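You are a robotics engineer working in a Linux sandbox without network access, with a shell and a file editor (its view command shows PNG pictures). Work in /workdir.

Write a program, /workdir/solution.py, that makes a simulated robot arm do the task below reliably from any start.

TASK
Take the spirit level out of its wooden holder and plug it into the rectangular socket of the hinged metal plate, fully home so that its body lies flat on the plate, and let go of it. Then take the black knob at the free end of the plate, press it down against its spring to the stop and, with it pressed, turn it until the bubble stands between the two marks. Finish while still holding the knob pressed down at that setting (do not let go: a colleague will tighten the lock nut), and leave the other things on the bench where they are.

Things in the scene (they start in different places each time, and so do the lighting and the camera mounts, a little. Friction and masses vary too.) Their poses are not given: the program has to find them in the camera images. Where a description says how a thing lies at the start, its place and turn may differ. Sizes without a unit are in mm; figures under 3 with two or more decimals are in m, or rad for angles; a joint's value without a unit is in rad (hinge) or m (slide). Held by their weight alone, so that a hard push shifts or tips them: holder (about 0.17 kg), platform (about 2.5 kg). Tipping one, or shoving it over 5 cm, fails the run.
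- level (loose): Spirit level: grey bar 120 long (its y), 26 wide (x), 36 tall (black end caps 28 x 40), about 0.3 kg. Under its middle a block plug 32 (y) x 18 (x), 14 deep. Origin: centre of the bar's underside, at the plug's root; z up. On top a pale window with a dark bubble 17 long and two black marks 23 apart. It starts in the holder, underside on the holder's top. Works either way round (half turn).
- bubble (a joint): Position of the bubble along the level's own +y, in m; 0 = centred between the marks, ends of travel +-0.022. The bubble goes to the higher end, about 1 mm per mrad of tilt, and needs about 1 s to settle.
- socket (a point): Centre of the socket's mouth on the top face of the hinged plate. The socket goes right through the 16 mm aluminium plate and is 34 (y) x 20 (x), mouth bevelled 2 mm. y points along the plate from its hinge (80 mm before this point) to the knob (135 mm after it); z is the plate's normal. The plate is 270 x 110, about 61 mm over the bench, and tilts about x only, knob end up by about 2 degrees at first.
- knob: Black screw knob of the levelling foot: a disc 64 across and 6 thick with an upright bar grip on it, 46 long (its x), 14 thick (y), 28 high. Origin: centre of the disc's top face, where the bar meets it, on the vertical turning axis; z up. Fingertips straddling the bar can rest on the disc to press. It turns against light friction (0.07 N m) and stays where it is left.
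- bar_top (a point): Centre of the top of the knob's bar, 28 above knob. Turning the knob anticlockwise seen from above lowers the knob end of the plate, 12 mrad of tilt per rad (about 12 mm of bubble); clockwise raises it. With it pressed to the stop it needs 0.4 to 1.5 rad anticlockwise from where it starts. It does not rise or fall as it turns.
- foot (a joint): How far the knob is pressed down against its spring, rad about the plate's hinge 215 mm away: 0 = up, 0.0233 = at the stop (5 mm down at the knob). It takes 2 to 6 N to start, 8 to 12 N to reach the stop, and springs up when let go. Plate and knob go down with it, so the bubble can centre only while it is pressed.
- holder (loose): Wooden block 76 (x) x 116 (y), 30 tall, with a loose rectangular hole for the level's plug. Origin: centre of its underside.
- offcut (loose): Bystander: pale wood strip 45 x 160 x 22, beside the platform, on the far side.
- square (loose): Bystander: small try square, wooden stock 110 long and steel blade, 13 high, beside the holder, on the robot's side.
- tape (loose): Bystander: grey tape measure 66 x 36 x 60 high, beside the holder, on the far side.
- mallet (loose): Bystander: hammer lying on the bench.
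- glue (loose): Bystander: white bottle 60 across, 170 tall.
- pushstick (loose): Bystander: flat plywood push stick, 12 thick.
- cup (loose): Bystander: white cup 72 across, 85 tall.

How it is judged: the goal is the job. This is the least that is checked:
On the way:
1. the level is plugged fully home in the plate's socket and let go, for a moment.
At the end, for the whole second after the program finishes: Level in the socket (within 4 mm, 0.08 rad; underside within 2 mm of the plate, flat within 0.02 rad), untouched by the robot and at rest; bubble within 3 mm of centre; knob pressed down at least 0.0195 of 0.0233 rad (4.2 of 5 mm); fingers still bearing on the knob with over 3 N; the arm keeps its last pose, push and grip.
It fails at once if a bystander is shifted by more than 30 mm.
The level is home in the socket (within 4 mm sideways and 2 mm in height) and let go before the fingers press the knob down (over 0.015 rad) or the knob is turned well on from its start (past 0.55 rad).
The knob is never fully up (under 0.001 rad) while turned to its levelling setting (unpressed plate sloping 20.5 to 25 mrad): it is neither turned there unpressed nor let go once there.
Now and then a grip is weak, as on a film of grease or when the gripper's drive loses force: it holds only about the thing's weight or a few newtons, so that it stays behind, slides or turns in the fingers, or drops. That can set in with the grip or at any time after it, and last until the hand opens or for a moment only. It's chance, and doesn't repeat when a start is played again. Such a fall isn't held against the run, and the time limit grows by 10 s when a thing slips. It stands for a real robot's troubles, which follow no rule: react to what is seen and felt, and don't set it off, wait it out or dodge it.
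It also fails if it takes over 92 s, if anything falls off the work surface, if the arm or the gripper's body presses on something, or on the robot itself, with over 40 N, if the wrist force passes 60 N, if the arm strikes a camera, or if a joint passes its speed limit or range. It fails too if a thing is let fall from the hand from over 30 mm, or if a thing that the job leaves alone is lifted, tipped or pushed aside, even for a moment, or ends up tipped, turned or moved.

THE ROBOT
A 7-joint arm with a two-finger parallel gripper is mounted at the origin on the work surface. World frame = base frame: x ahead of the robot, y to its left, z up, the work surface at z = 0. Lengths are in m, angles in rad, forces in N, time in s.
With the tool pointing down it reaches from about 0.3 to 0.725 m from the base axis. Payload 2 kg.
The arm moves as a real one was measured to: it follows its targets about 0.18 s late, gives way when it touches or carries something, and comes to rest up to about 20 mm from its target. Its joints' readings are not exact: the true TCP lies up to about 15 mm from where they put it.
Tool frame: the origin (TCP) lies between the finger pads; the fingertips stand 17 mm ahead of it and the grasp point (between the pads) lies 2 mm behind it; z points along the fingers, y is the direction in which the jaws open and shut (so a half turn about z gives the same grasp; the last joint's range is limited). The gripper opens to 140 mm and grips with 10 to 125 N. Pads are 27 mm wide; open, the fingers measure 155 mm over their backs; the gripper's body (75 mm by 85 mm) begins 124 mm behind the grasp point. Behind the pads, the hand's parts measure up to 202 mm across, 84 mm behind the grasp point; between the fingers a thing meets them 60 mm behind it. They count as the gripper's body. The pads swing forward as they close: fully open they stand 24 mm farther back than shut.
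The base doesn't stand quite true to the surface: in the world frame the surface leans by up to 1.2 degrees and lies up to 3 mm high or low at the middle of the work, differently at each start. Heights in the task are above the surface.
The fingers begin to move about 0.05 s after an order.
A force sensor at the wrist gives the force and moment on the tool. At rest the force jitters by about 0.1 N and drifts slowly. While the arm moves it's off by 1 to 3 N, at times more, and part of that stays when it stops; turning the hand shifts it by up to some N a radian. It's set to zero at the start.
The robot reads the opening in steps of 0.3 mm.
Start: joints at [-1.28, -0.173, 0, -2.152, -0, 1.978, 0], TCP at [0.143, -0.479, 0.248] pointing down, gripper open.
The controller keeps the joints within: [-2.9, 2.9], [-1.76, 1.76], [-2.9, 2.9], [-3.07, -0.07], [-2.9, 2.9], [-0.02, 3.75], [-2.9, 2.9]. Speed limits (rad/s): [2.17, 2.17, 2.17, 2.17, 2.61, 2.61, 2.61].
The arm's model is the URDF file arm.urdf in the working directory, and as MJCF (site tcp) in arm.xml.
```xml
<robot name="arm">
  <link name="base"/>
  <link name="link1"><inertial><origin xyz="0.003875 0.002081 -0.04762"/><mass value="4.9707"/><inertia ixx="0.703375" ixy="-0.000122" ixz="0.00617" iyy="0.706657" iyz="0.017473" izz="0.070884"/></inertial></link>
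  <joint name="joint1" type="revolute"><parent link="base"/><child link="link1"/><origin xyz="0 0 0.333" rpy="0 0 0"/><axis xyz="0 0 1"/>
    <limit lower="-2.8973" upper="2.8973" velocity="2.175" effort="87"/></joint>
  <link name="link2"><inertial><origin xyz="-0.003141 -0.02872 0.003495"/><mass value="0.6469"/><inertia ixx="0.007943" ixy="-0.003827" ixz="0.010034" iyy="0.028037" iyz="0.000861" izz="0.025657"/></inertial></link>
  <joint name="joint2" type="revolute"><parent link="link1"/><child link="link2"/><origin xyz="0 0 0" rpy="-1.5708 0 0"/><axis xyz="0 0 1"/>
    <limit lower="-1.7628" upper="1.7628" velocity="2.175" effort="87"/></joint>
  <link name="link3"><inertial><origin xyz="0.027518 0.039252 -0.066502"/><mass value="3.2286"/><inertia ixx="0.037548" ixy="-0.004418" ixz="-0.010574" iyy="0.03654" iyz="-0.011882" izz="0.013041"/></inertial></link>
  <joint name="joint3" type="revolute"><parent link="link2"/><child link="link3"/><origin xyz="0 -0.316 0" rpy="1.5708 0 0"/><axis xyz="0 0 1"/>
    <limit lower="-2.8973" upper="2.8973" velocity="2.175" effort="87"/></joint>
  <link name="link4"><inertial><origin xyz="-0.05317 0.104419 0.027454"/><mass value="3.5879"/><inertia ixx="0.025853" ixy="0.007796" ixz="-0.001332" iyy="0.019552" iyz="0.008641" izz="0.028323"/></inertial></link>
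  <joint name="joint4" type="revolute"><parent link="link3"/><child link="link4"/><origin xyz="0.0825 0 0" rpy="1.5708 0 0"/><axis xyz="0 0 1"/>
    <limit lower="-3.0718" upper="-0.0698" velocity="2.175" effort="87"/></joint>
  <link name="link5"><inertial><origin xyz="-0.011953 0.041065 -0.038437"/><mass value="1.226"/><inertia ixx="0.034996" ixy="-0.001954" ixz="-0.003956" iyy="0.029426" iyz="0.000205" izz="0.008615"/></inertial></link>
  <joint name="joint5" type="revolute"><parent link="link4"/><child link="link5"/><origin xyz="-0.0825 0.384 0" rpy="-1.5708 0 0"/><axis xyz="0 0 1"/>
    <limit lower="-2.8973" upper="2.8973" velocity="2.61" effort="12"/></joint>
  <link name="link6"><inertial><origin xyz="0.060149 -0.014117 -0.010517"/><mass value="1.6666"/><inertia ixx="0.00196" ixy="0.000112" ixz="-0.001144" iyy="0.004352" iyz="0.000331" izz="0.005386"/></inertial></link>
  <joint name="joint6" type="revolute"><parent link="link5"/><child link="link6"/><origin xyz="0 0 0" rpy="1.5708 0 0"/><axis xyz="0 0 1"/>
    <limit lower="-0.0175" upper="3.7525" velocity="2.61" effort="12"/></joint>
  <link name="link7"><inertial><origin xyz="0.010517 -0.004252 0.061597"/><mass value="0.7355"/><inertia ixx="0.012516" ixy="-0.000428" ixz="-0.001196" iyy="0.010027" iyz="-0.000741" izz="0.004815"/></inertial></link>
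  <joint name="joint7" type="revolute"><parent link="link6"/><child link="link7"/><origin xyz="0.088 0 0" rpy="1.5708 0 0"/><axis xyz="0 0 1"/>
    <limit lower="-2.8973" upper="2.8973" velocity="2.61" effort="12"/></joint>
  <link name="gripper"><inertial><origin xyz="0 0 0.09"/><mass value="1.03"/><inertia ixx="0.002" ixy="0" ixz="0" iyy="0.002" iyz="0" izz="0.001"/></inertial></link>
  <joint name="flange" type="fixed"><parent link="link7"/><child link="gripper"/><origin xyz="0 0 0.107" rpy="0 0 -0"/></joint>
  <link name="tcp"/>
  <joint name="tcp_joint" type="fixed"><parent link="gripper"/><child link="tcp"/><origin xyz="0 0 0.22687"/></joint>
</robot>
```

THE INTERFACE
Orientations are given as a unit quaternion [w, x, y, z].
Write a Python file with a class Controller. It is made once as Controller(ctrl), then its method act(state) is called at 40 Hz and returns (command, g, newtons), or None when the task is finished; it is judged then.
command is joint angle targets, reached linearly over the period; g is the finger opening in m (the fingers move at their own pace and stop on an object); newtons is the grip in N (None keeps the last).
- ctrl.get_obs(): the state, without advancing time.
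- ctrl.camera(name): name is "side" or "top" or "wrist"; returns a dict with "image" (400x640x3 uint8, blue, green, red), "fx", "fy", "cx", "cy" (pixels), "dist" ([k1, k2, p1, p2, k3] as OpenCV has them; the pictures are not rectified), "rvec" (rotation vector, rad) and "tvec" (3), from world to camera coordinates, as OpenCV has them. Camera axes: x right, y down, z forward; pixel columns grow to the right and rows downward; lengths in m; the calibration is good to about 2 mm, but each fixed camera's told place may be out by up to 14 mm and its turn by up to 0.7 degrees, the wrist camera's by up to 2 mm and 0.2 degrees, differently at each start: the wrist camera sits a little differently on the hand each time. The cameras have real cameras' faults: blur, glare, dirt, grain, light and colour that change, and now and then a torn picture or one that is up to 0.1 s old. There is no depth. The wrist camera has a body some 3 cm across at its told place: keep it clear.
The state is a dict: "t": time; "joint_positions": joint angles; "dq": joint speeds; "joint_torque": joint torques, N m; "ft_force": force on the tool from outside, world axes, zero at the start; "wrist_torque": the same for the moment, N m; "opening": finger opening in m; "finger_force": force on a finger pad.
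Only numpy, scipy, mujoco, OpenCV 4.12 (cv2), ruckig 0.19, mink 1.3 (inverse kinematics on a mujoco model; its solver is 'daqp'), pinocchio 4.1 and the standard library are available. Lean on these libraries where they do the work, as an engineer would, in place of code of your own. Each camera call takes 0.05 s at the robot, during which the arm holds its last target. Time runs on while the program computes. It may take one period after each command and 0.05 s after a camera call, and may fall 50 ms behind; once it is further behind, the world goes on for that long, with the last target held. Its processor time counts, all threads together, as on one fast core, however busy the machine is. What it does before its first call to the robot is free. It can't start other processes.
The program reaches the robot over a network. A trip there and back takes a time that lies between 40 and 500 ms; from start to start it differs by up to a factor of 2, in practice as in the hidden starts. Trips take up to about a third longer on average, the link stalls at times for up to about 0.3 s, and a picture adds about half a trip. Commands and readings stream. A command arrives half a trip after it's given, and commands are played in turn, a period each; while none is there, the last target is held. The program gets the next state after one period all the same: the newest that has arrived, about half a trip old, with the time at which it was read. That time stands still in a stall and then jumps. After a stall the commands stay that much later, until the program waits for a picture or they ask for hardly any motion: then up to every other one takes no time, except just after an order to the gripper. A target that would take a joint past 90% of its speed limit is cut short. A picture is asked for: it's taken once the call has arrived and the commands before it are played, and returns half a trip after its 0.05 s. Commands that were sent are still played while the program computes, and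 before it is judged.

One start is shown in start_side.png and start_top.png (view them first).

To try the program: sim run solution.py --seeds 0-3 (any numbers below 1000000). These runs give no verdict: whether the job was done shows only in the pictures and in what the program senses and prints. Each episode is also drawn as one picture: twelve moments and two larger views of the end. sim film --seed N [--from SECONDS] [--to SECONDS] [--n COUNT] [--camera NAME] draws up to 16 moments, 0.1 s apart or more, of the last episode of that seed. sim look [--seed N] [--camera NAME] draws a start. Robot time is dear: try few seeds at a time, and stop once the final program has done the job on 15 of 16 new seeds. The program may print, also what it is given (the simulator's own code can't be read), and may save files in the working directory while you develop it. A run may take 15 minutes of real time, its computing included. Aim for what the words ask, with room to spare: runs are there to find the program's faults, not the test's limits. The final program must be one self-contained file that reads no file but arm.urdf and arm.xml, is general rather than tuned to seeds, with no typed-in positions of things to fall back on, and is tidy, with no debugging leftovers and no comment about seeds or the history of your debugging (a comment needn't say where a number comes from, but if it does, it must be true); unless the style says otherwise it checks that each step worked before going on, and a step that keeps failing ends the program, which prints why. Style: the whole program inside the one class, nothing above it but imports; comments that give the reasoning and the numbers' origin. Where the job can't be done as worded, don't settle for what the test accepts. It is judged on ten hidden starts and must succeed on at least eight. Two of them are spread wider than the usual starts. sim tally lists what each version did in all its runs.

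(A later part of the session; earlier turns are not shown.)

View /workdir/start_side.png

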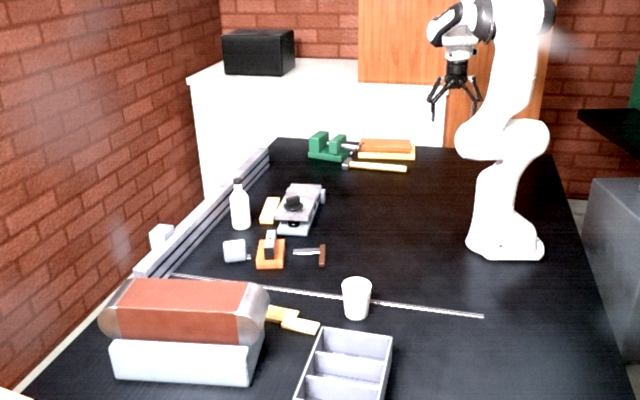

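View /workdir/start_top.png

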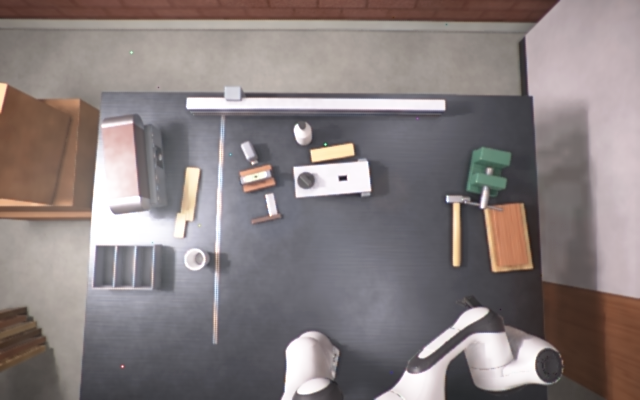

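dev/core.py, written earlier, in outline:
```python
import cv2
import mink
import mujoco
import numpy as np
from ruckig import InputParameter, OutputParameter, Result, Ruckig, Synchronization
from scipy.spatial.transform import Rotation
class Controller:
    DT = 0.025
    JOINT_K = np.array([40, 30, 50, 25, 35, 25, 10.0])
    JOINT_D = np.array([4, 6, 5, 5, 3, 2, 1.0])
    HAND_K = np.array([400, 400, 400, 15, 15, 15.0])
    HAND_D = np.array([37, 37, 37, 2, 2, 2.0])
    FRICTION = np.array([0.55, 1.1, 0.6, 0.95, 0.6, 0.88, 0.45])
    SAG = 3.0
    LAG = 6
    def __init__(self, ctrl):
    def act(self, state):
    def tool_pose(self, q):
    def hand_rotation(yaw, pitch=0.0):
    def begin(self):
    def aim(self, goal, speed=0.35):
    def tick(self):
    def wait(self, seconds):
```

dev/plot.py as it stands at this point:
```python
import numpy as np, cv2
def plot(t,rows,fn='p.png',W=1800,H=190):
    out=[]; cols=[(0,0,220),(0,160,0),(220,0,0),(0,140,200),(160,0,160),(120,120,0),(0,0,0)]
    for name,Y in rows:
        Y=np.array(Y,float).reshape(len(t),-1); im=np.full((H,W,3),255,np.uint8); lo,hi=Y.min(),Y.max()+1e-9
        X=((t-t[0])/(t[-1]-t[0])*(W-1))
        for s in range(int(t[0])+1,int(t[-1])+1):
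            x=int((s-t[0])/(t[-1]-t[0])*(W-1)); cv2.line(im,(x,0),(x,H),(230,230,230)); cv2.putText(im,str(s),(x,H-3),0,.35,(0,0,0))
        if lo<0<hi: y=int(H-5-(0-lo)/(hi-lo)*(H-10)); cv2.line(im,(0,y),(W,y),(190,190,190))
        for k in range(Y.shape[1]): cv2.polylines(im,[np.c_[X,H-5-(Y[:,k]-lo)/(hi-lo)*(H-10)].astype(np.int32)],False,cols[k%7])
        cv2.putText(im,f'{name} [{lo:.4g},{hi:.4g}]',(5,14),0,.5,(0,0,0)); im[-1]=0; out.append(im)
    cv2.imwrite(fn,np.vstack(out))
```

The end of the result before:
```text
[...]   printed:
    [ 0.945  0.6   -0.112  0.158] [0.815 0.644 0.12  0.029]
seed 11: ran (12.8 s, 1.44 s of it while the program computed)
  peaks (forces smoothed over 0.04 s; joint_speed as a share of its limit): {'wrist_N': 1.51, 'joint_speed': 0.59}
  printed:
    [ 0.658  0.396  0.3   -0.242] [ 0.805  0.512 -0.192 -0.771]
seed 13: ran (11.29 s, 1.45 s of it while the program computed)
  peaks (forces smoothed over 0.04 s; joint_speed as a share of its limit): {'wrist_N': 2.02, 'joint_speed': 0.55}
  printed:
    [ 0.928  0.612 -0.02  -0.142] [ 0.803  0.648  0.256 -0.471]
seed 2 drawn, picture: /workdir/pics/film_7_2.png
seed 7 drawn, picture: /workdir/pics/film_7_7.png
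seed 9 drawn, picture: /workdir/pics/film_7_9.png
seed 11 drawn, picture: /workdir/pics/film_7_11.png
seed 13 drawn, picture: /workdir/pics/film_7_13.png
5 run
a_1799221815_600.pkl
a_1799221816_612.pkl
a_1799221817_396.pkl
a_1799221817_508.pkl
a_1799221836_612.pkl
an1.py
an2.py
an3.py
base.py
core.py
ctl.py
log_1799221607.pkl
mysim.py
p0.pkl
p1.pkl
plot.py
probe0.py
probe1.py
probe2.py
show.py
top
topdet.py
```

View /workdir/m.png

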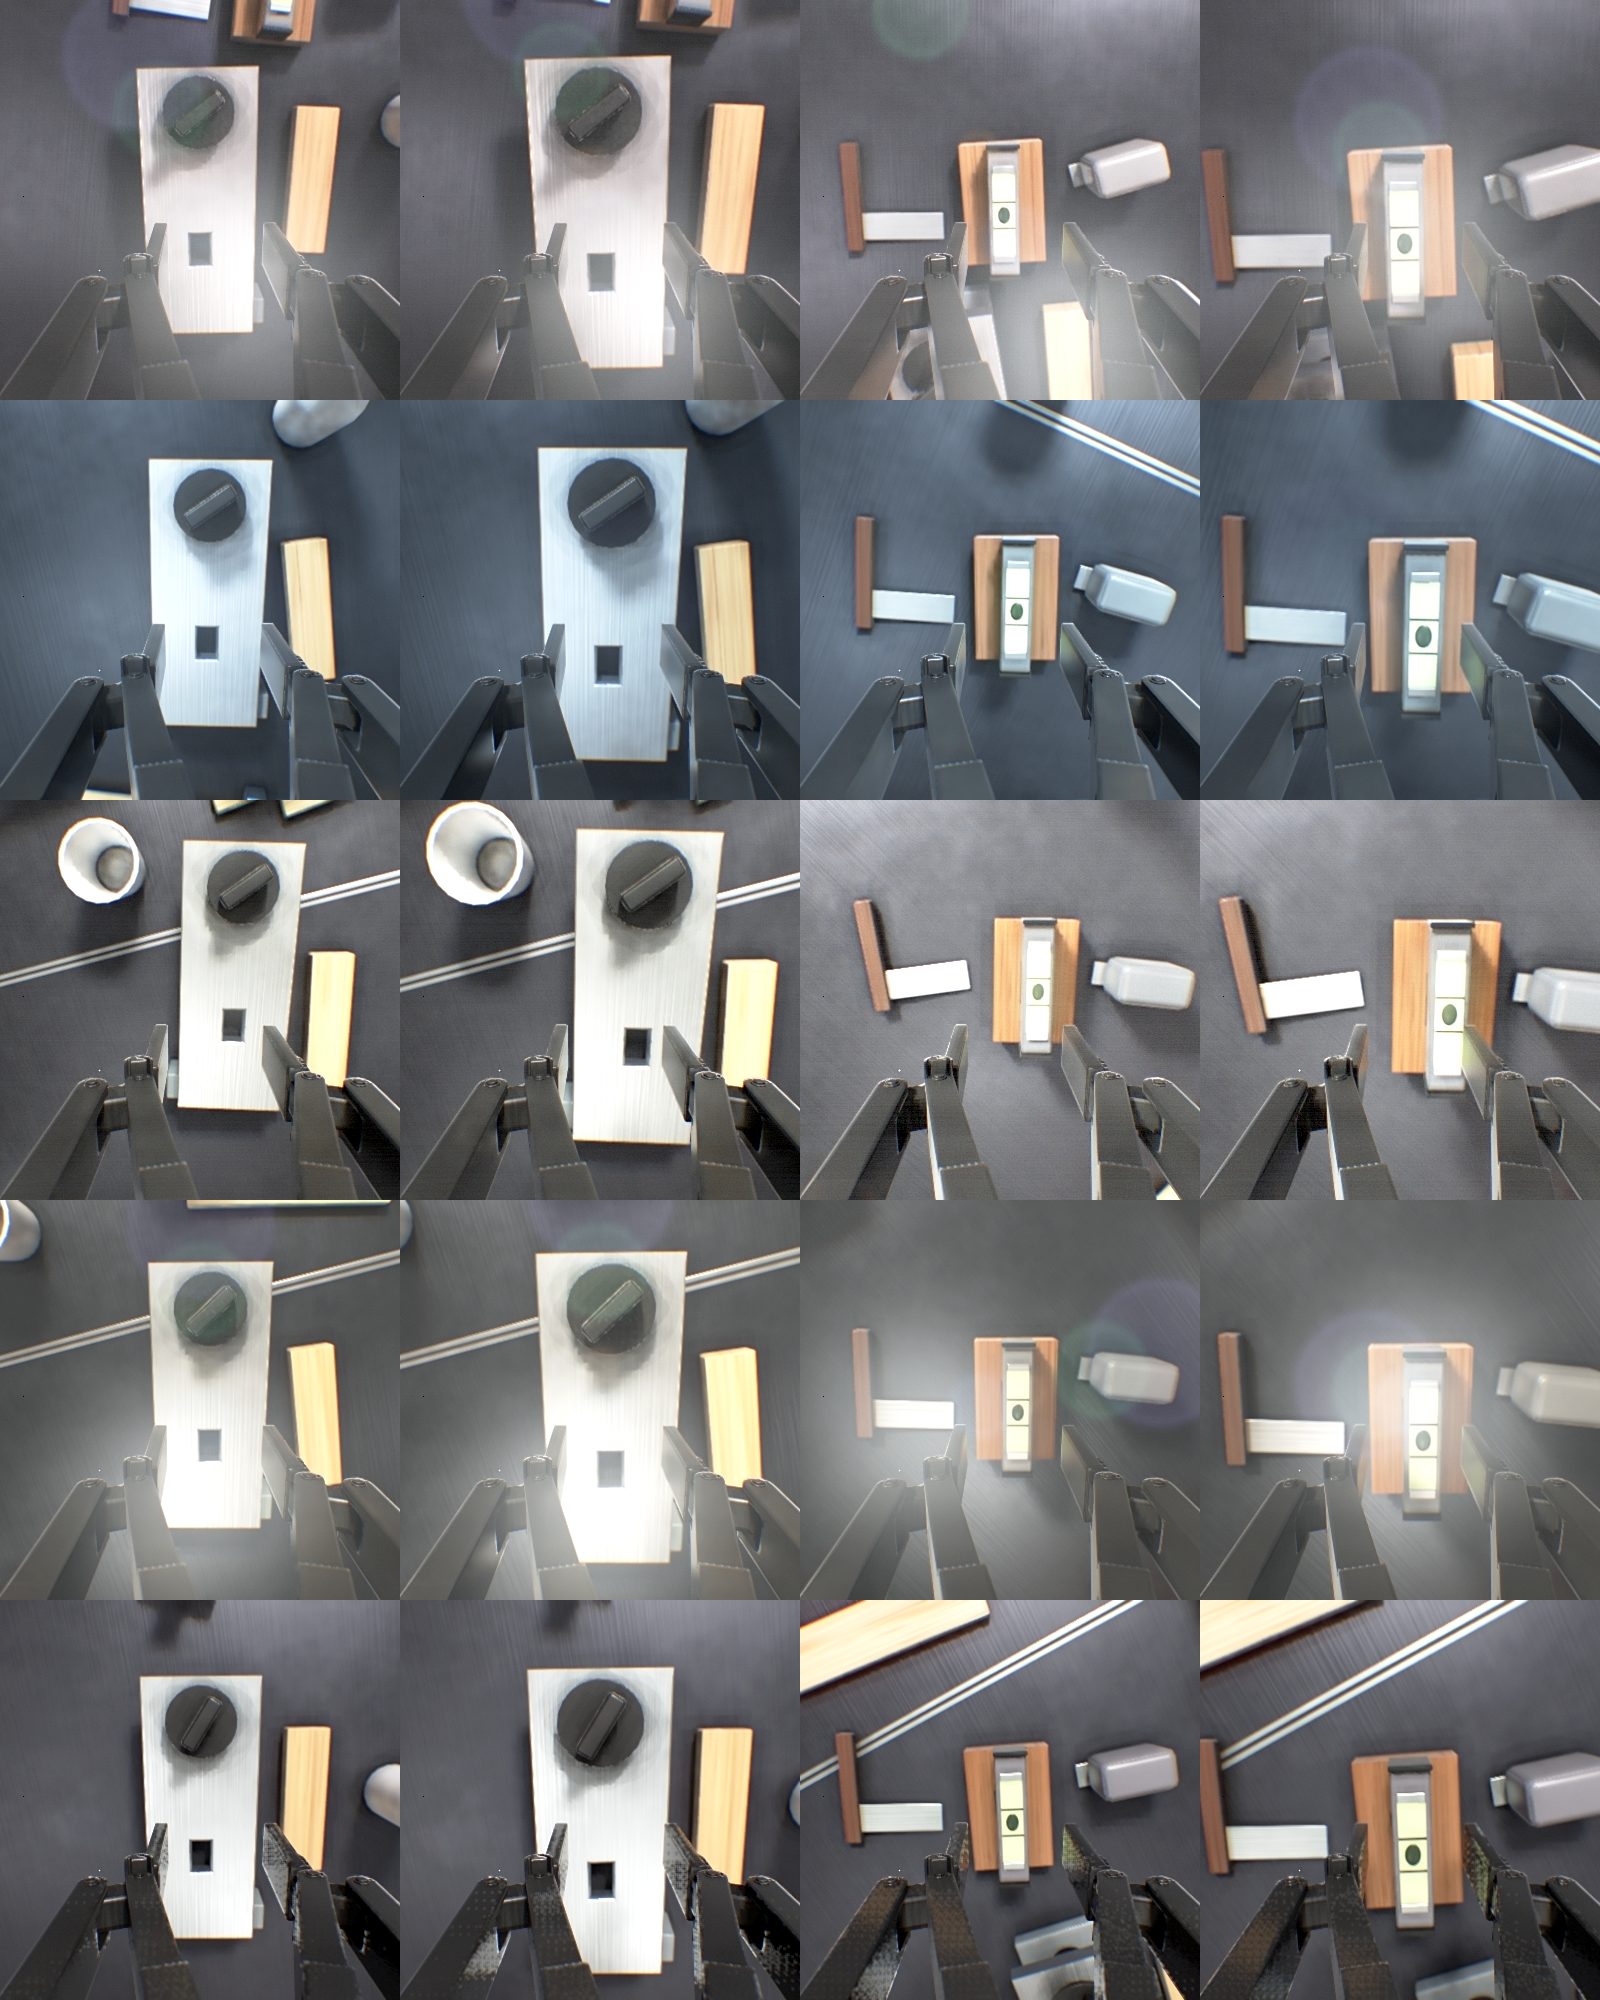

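```bash
cd /workdir; cat > dev/z.py <<'E'
import sys; sys.path.insert(0,'dev')
import pickle,glob,cv2,numpy as np
from core import Controller; from plot import plot
np.set_printoptions(precision=4,suppress=True,linewidth=150)
C=Controller(None); I=[]; rows=[]
for f in sorted(glob.glob('dev/a_*')):
    P,L=pickle.load(open(f,'rb'))
    for n,c,o,tag in P[1:]:
        T=np.eye(4); T[:3,:3]=cv2.Rodrigues(c['rvec'])[0]; T[:3,3]=c['tvec']; H=np.linalg.inv(T@C.tool_pose(o['joint_positions'])); print(tag,H[:3,3],H[:3,2],c['fx'],c['cx'],c['cy'])
    I.append(cv2.resize(P[4][1]['image'][130:340,285:385],None,fx=4,fy=4,interpolation=cv2.INTER_CUBIC))
    t=np.array([l[0]['t'] for l in L]); p=np.array([C.tool_pose(l[0]['joint_positions'])[:3,3] for l in L]); x=np.array([l[2][:3] for l in L])
    rows.append(('e',np.clip(p[6:]-x[:-6],-.008,.008)[-300:]*1000))
plot(np.arange(300)/40,rows)
cv2.imwrite('m.png',np.hstack(I))
E
python3 dev/z.py
```

View /workdir/m.png

View /workdir/p.png

```text
Traceback (most recent call last):
  File "/workdir/dev/z.py", line 5, in <module>
    C=Controller(None); I=[]; rows=[]
  File "/workdir/dev/core.py", line 36, in __init__
    self.job = self.run()
               ^^^^^^^^
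AttributeError: 'Controller' object has no attribute 'run'
```

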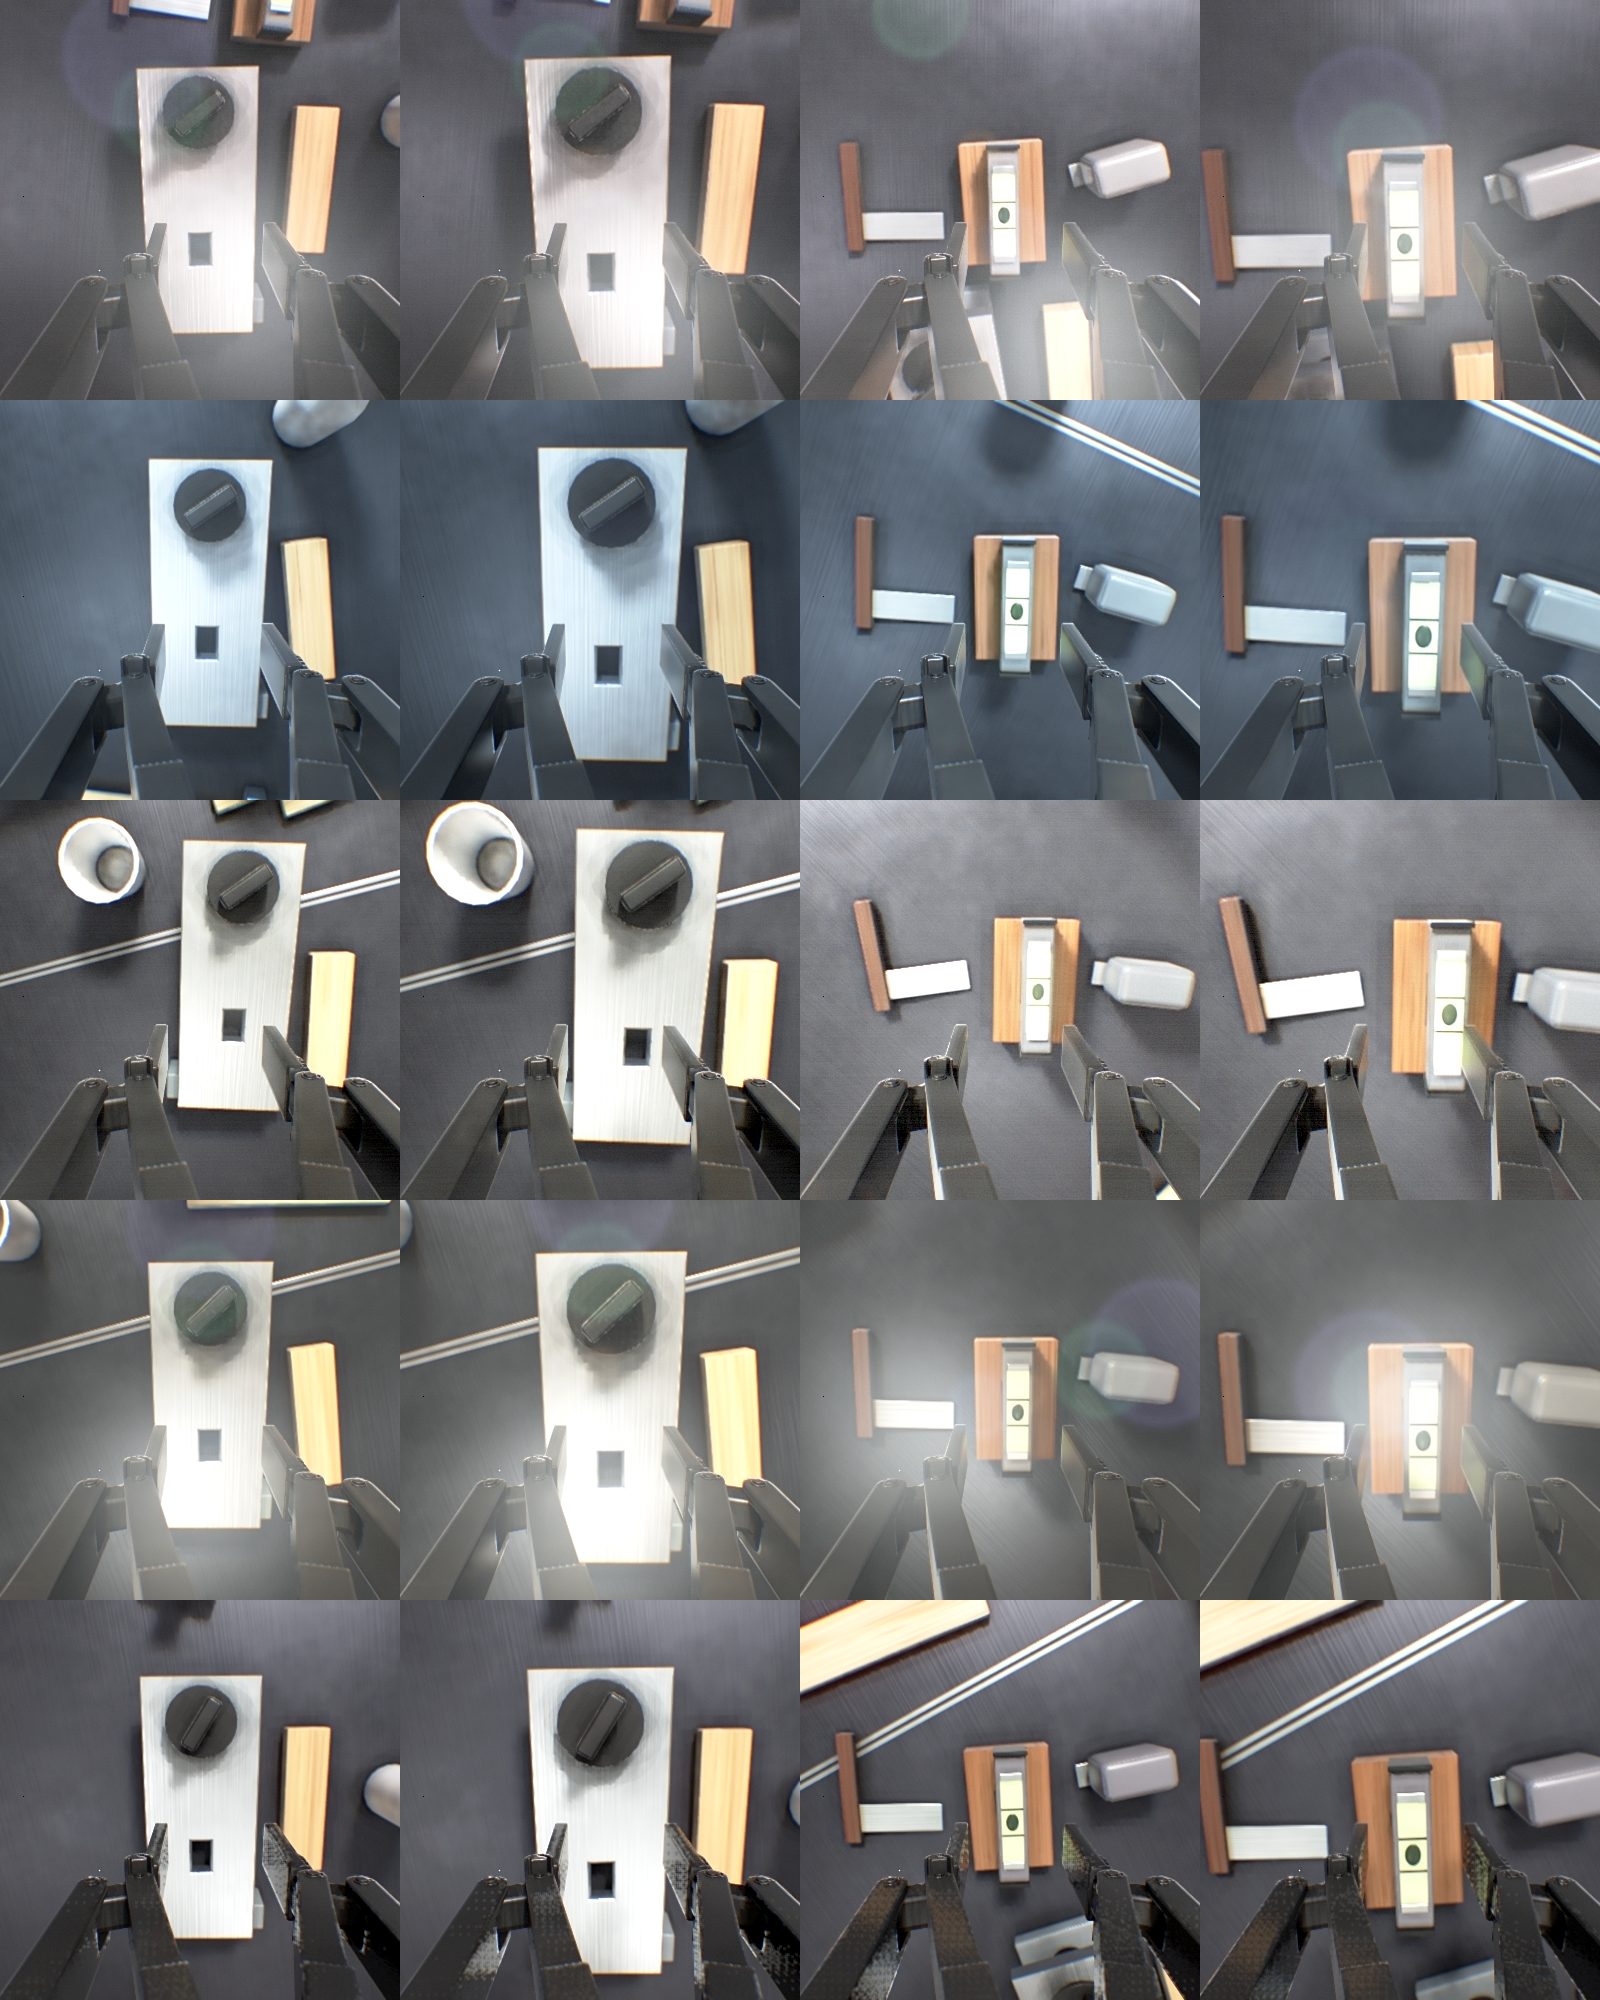

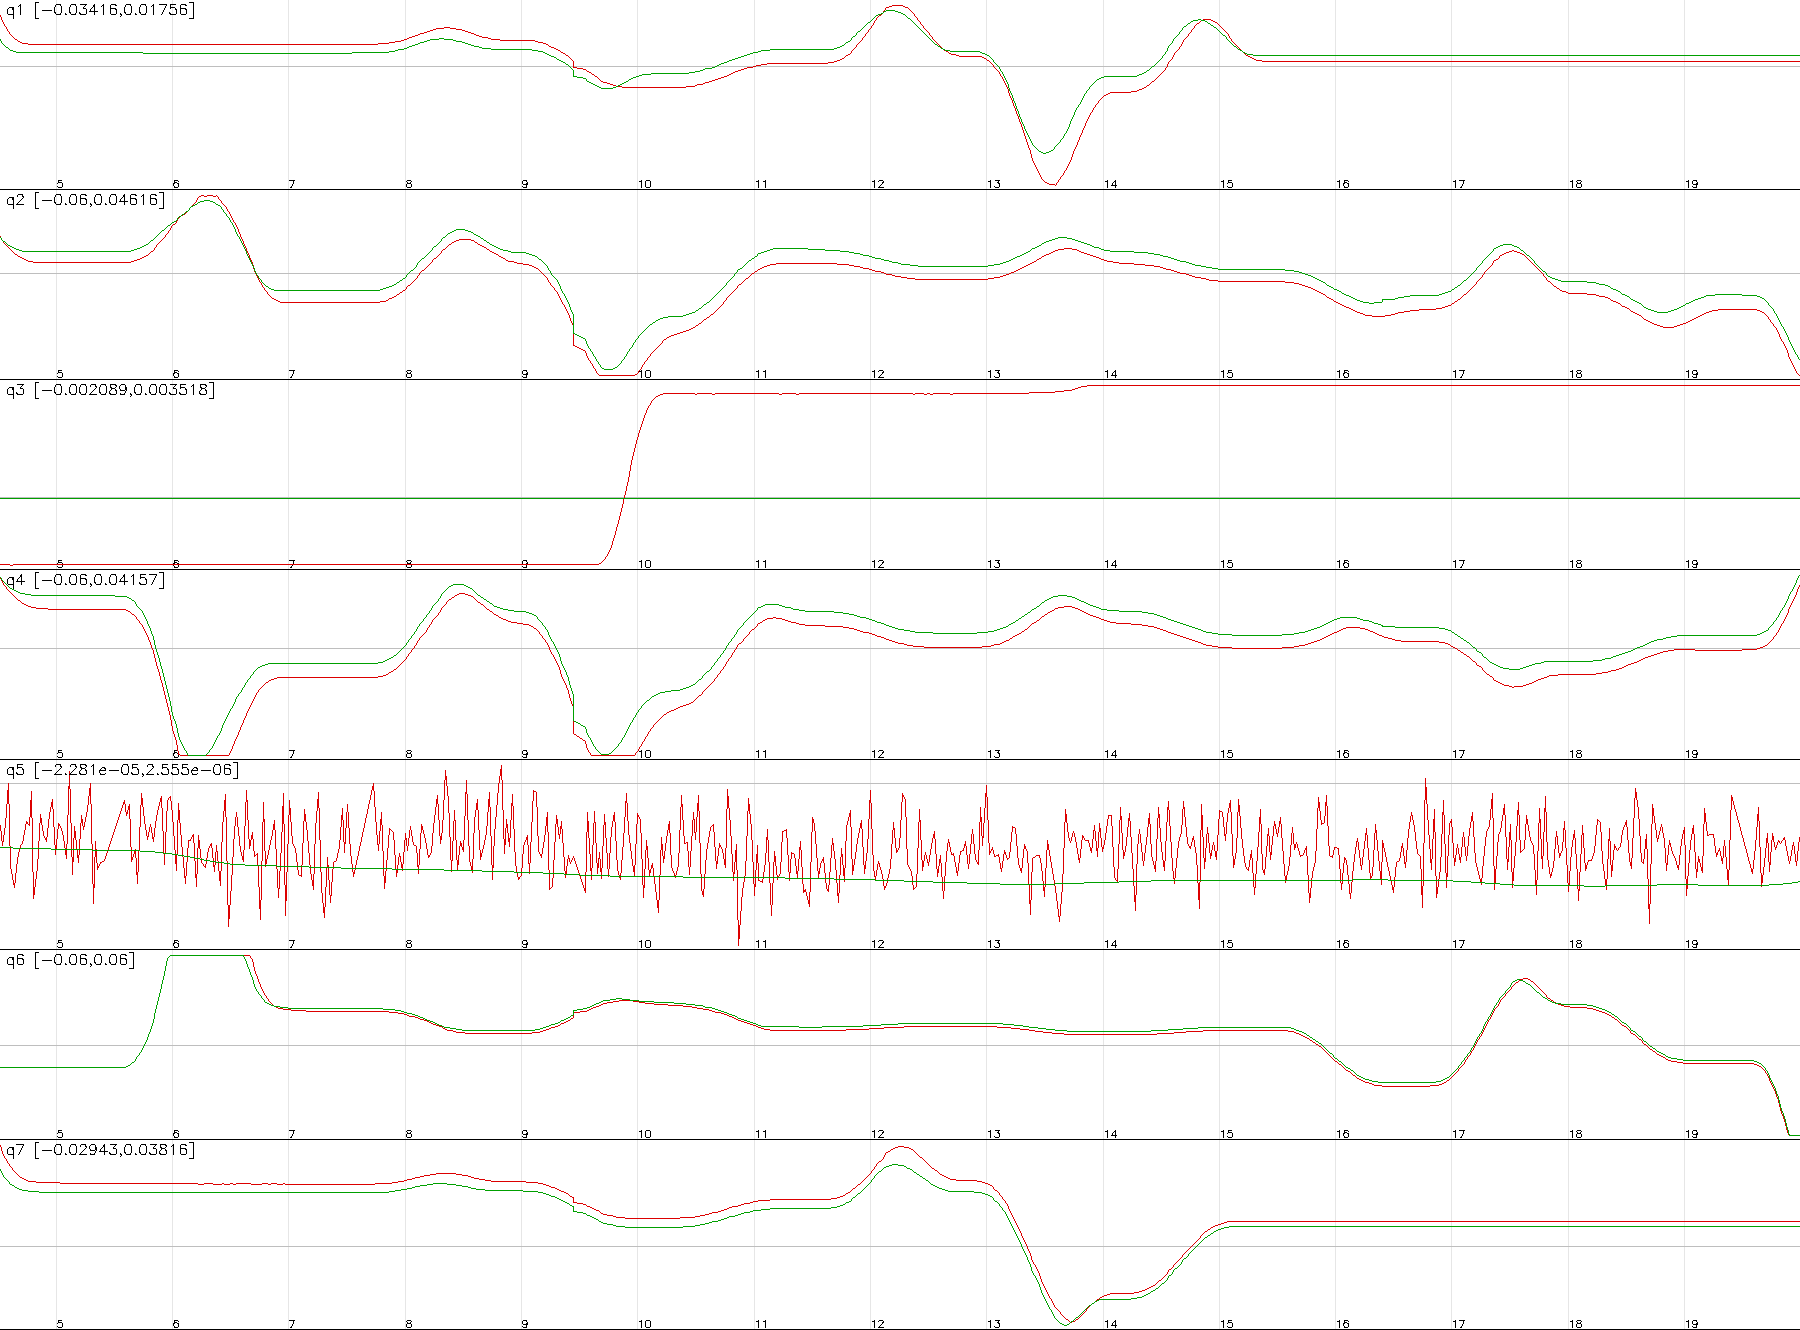

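```bash
cd /workdir; sed -i 's/^C=Controller(None)/Controller.run=lambda s:None\nC=Controller(None)/' dev/z.py; python3 dev/z.py
```

View /workdir/m.png

View /workdir/p.png

```text
p24 [-0.0794  0.0117 -0.2065] [ 0.2357 -0.001   0.9718] 392.96 312.03 202.01
p18 [-0.0795  0.0115 -0.2068] [0.2353 0.0003 0.9719] 392.96 312.03 202.01
h19 [-0.0795  0.0121 -0.2066] [ 0.2354 -0.0006  0.9719] 392.96 312.03 202.01
h11 [-0.0795  0.0116 -0.2065] [ 0.2355 -0.0001  0.9719] 392.96 312.03 202.01
p24 [-0.0795  0.0116 -0.2065] [ 0.2356 -0.0011  0.9719] 392.96 312.03 202.01
p18 [-0.0795  0.0114 -0.2067] [0.2354 0.0005 0.9719] 392.96 312.03 202.01
h19 [-0.0795  0.0116 -0.2065] [ 0.2355 -0.0002  0.9719] 392.96 312.03 202.01
h11 [-0.0795  0.0116 -0.2065] [ 0.2355 -0.0002  0.9719] 392.96 312.03 202.01
p24 [-0.0795  0.0117 -0.2065] [ 0.2355 -0.0004  0.9719] 392.96 312.03 202.01
p18 [-0.0798  0.0114 -0.2066] [ 0.2357 -0.      0.9718] 392.96 312.03 202.01
h19 [-0.0793  0.0119 -0.2066] [ 0.235 -0.001  0.972] 392.96 312.03 202.01
h11 [-0.0795  0.0116 -0.2065] [ 0.2355 -0.0002  0.9719] 392.96 312.03 202.01
p24 [-0.0795  0.0117 -0.2064] [ 0.2352 -0.0006  0.9719] 392.96 312.03 202.01
p18 [-0.0797  0.0115 -0.2066] [0.2359 0.0004 0.9718] 392.96 312.03 202.01
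h19 [-0.0792  0.0121 -0.2067] [ 0.2349 -0.0013  0.972 ] 392.96 312.03 202.01
h11 [-0.0795  0.0116 -0.2065] [ 0.2355 -0.0002  0.9719] 392.96 312.03 202.01
p24 [-0.0794  0.0116 -0.2065] [ 0.2354 -0.001   0.9719] 392.96 312.03 202.01
p18 [-0.0796  0.0115 -0.2067] [0.2355 0.0003 0.9719] 392.96 312.03 202.01
h19 [-0.0793  0.0119 -0.2066] [ 0.2351 -0.0005  0.972 ] 392.96 312.03 202.01
h11 [-0.0797  0.0118 -0.2065] [ 0.2355 -0.0002  0.9719] 392.96 312.03 202.01
```

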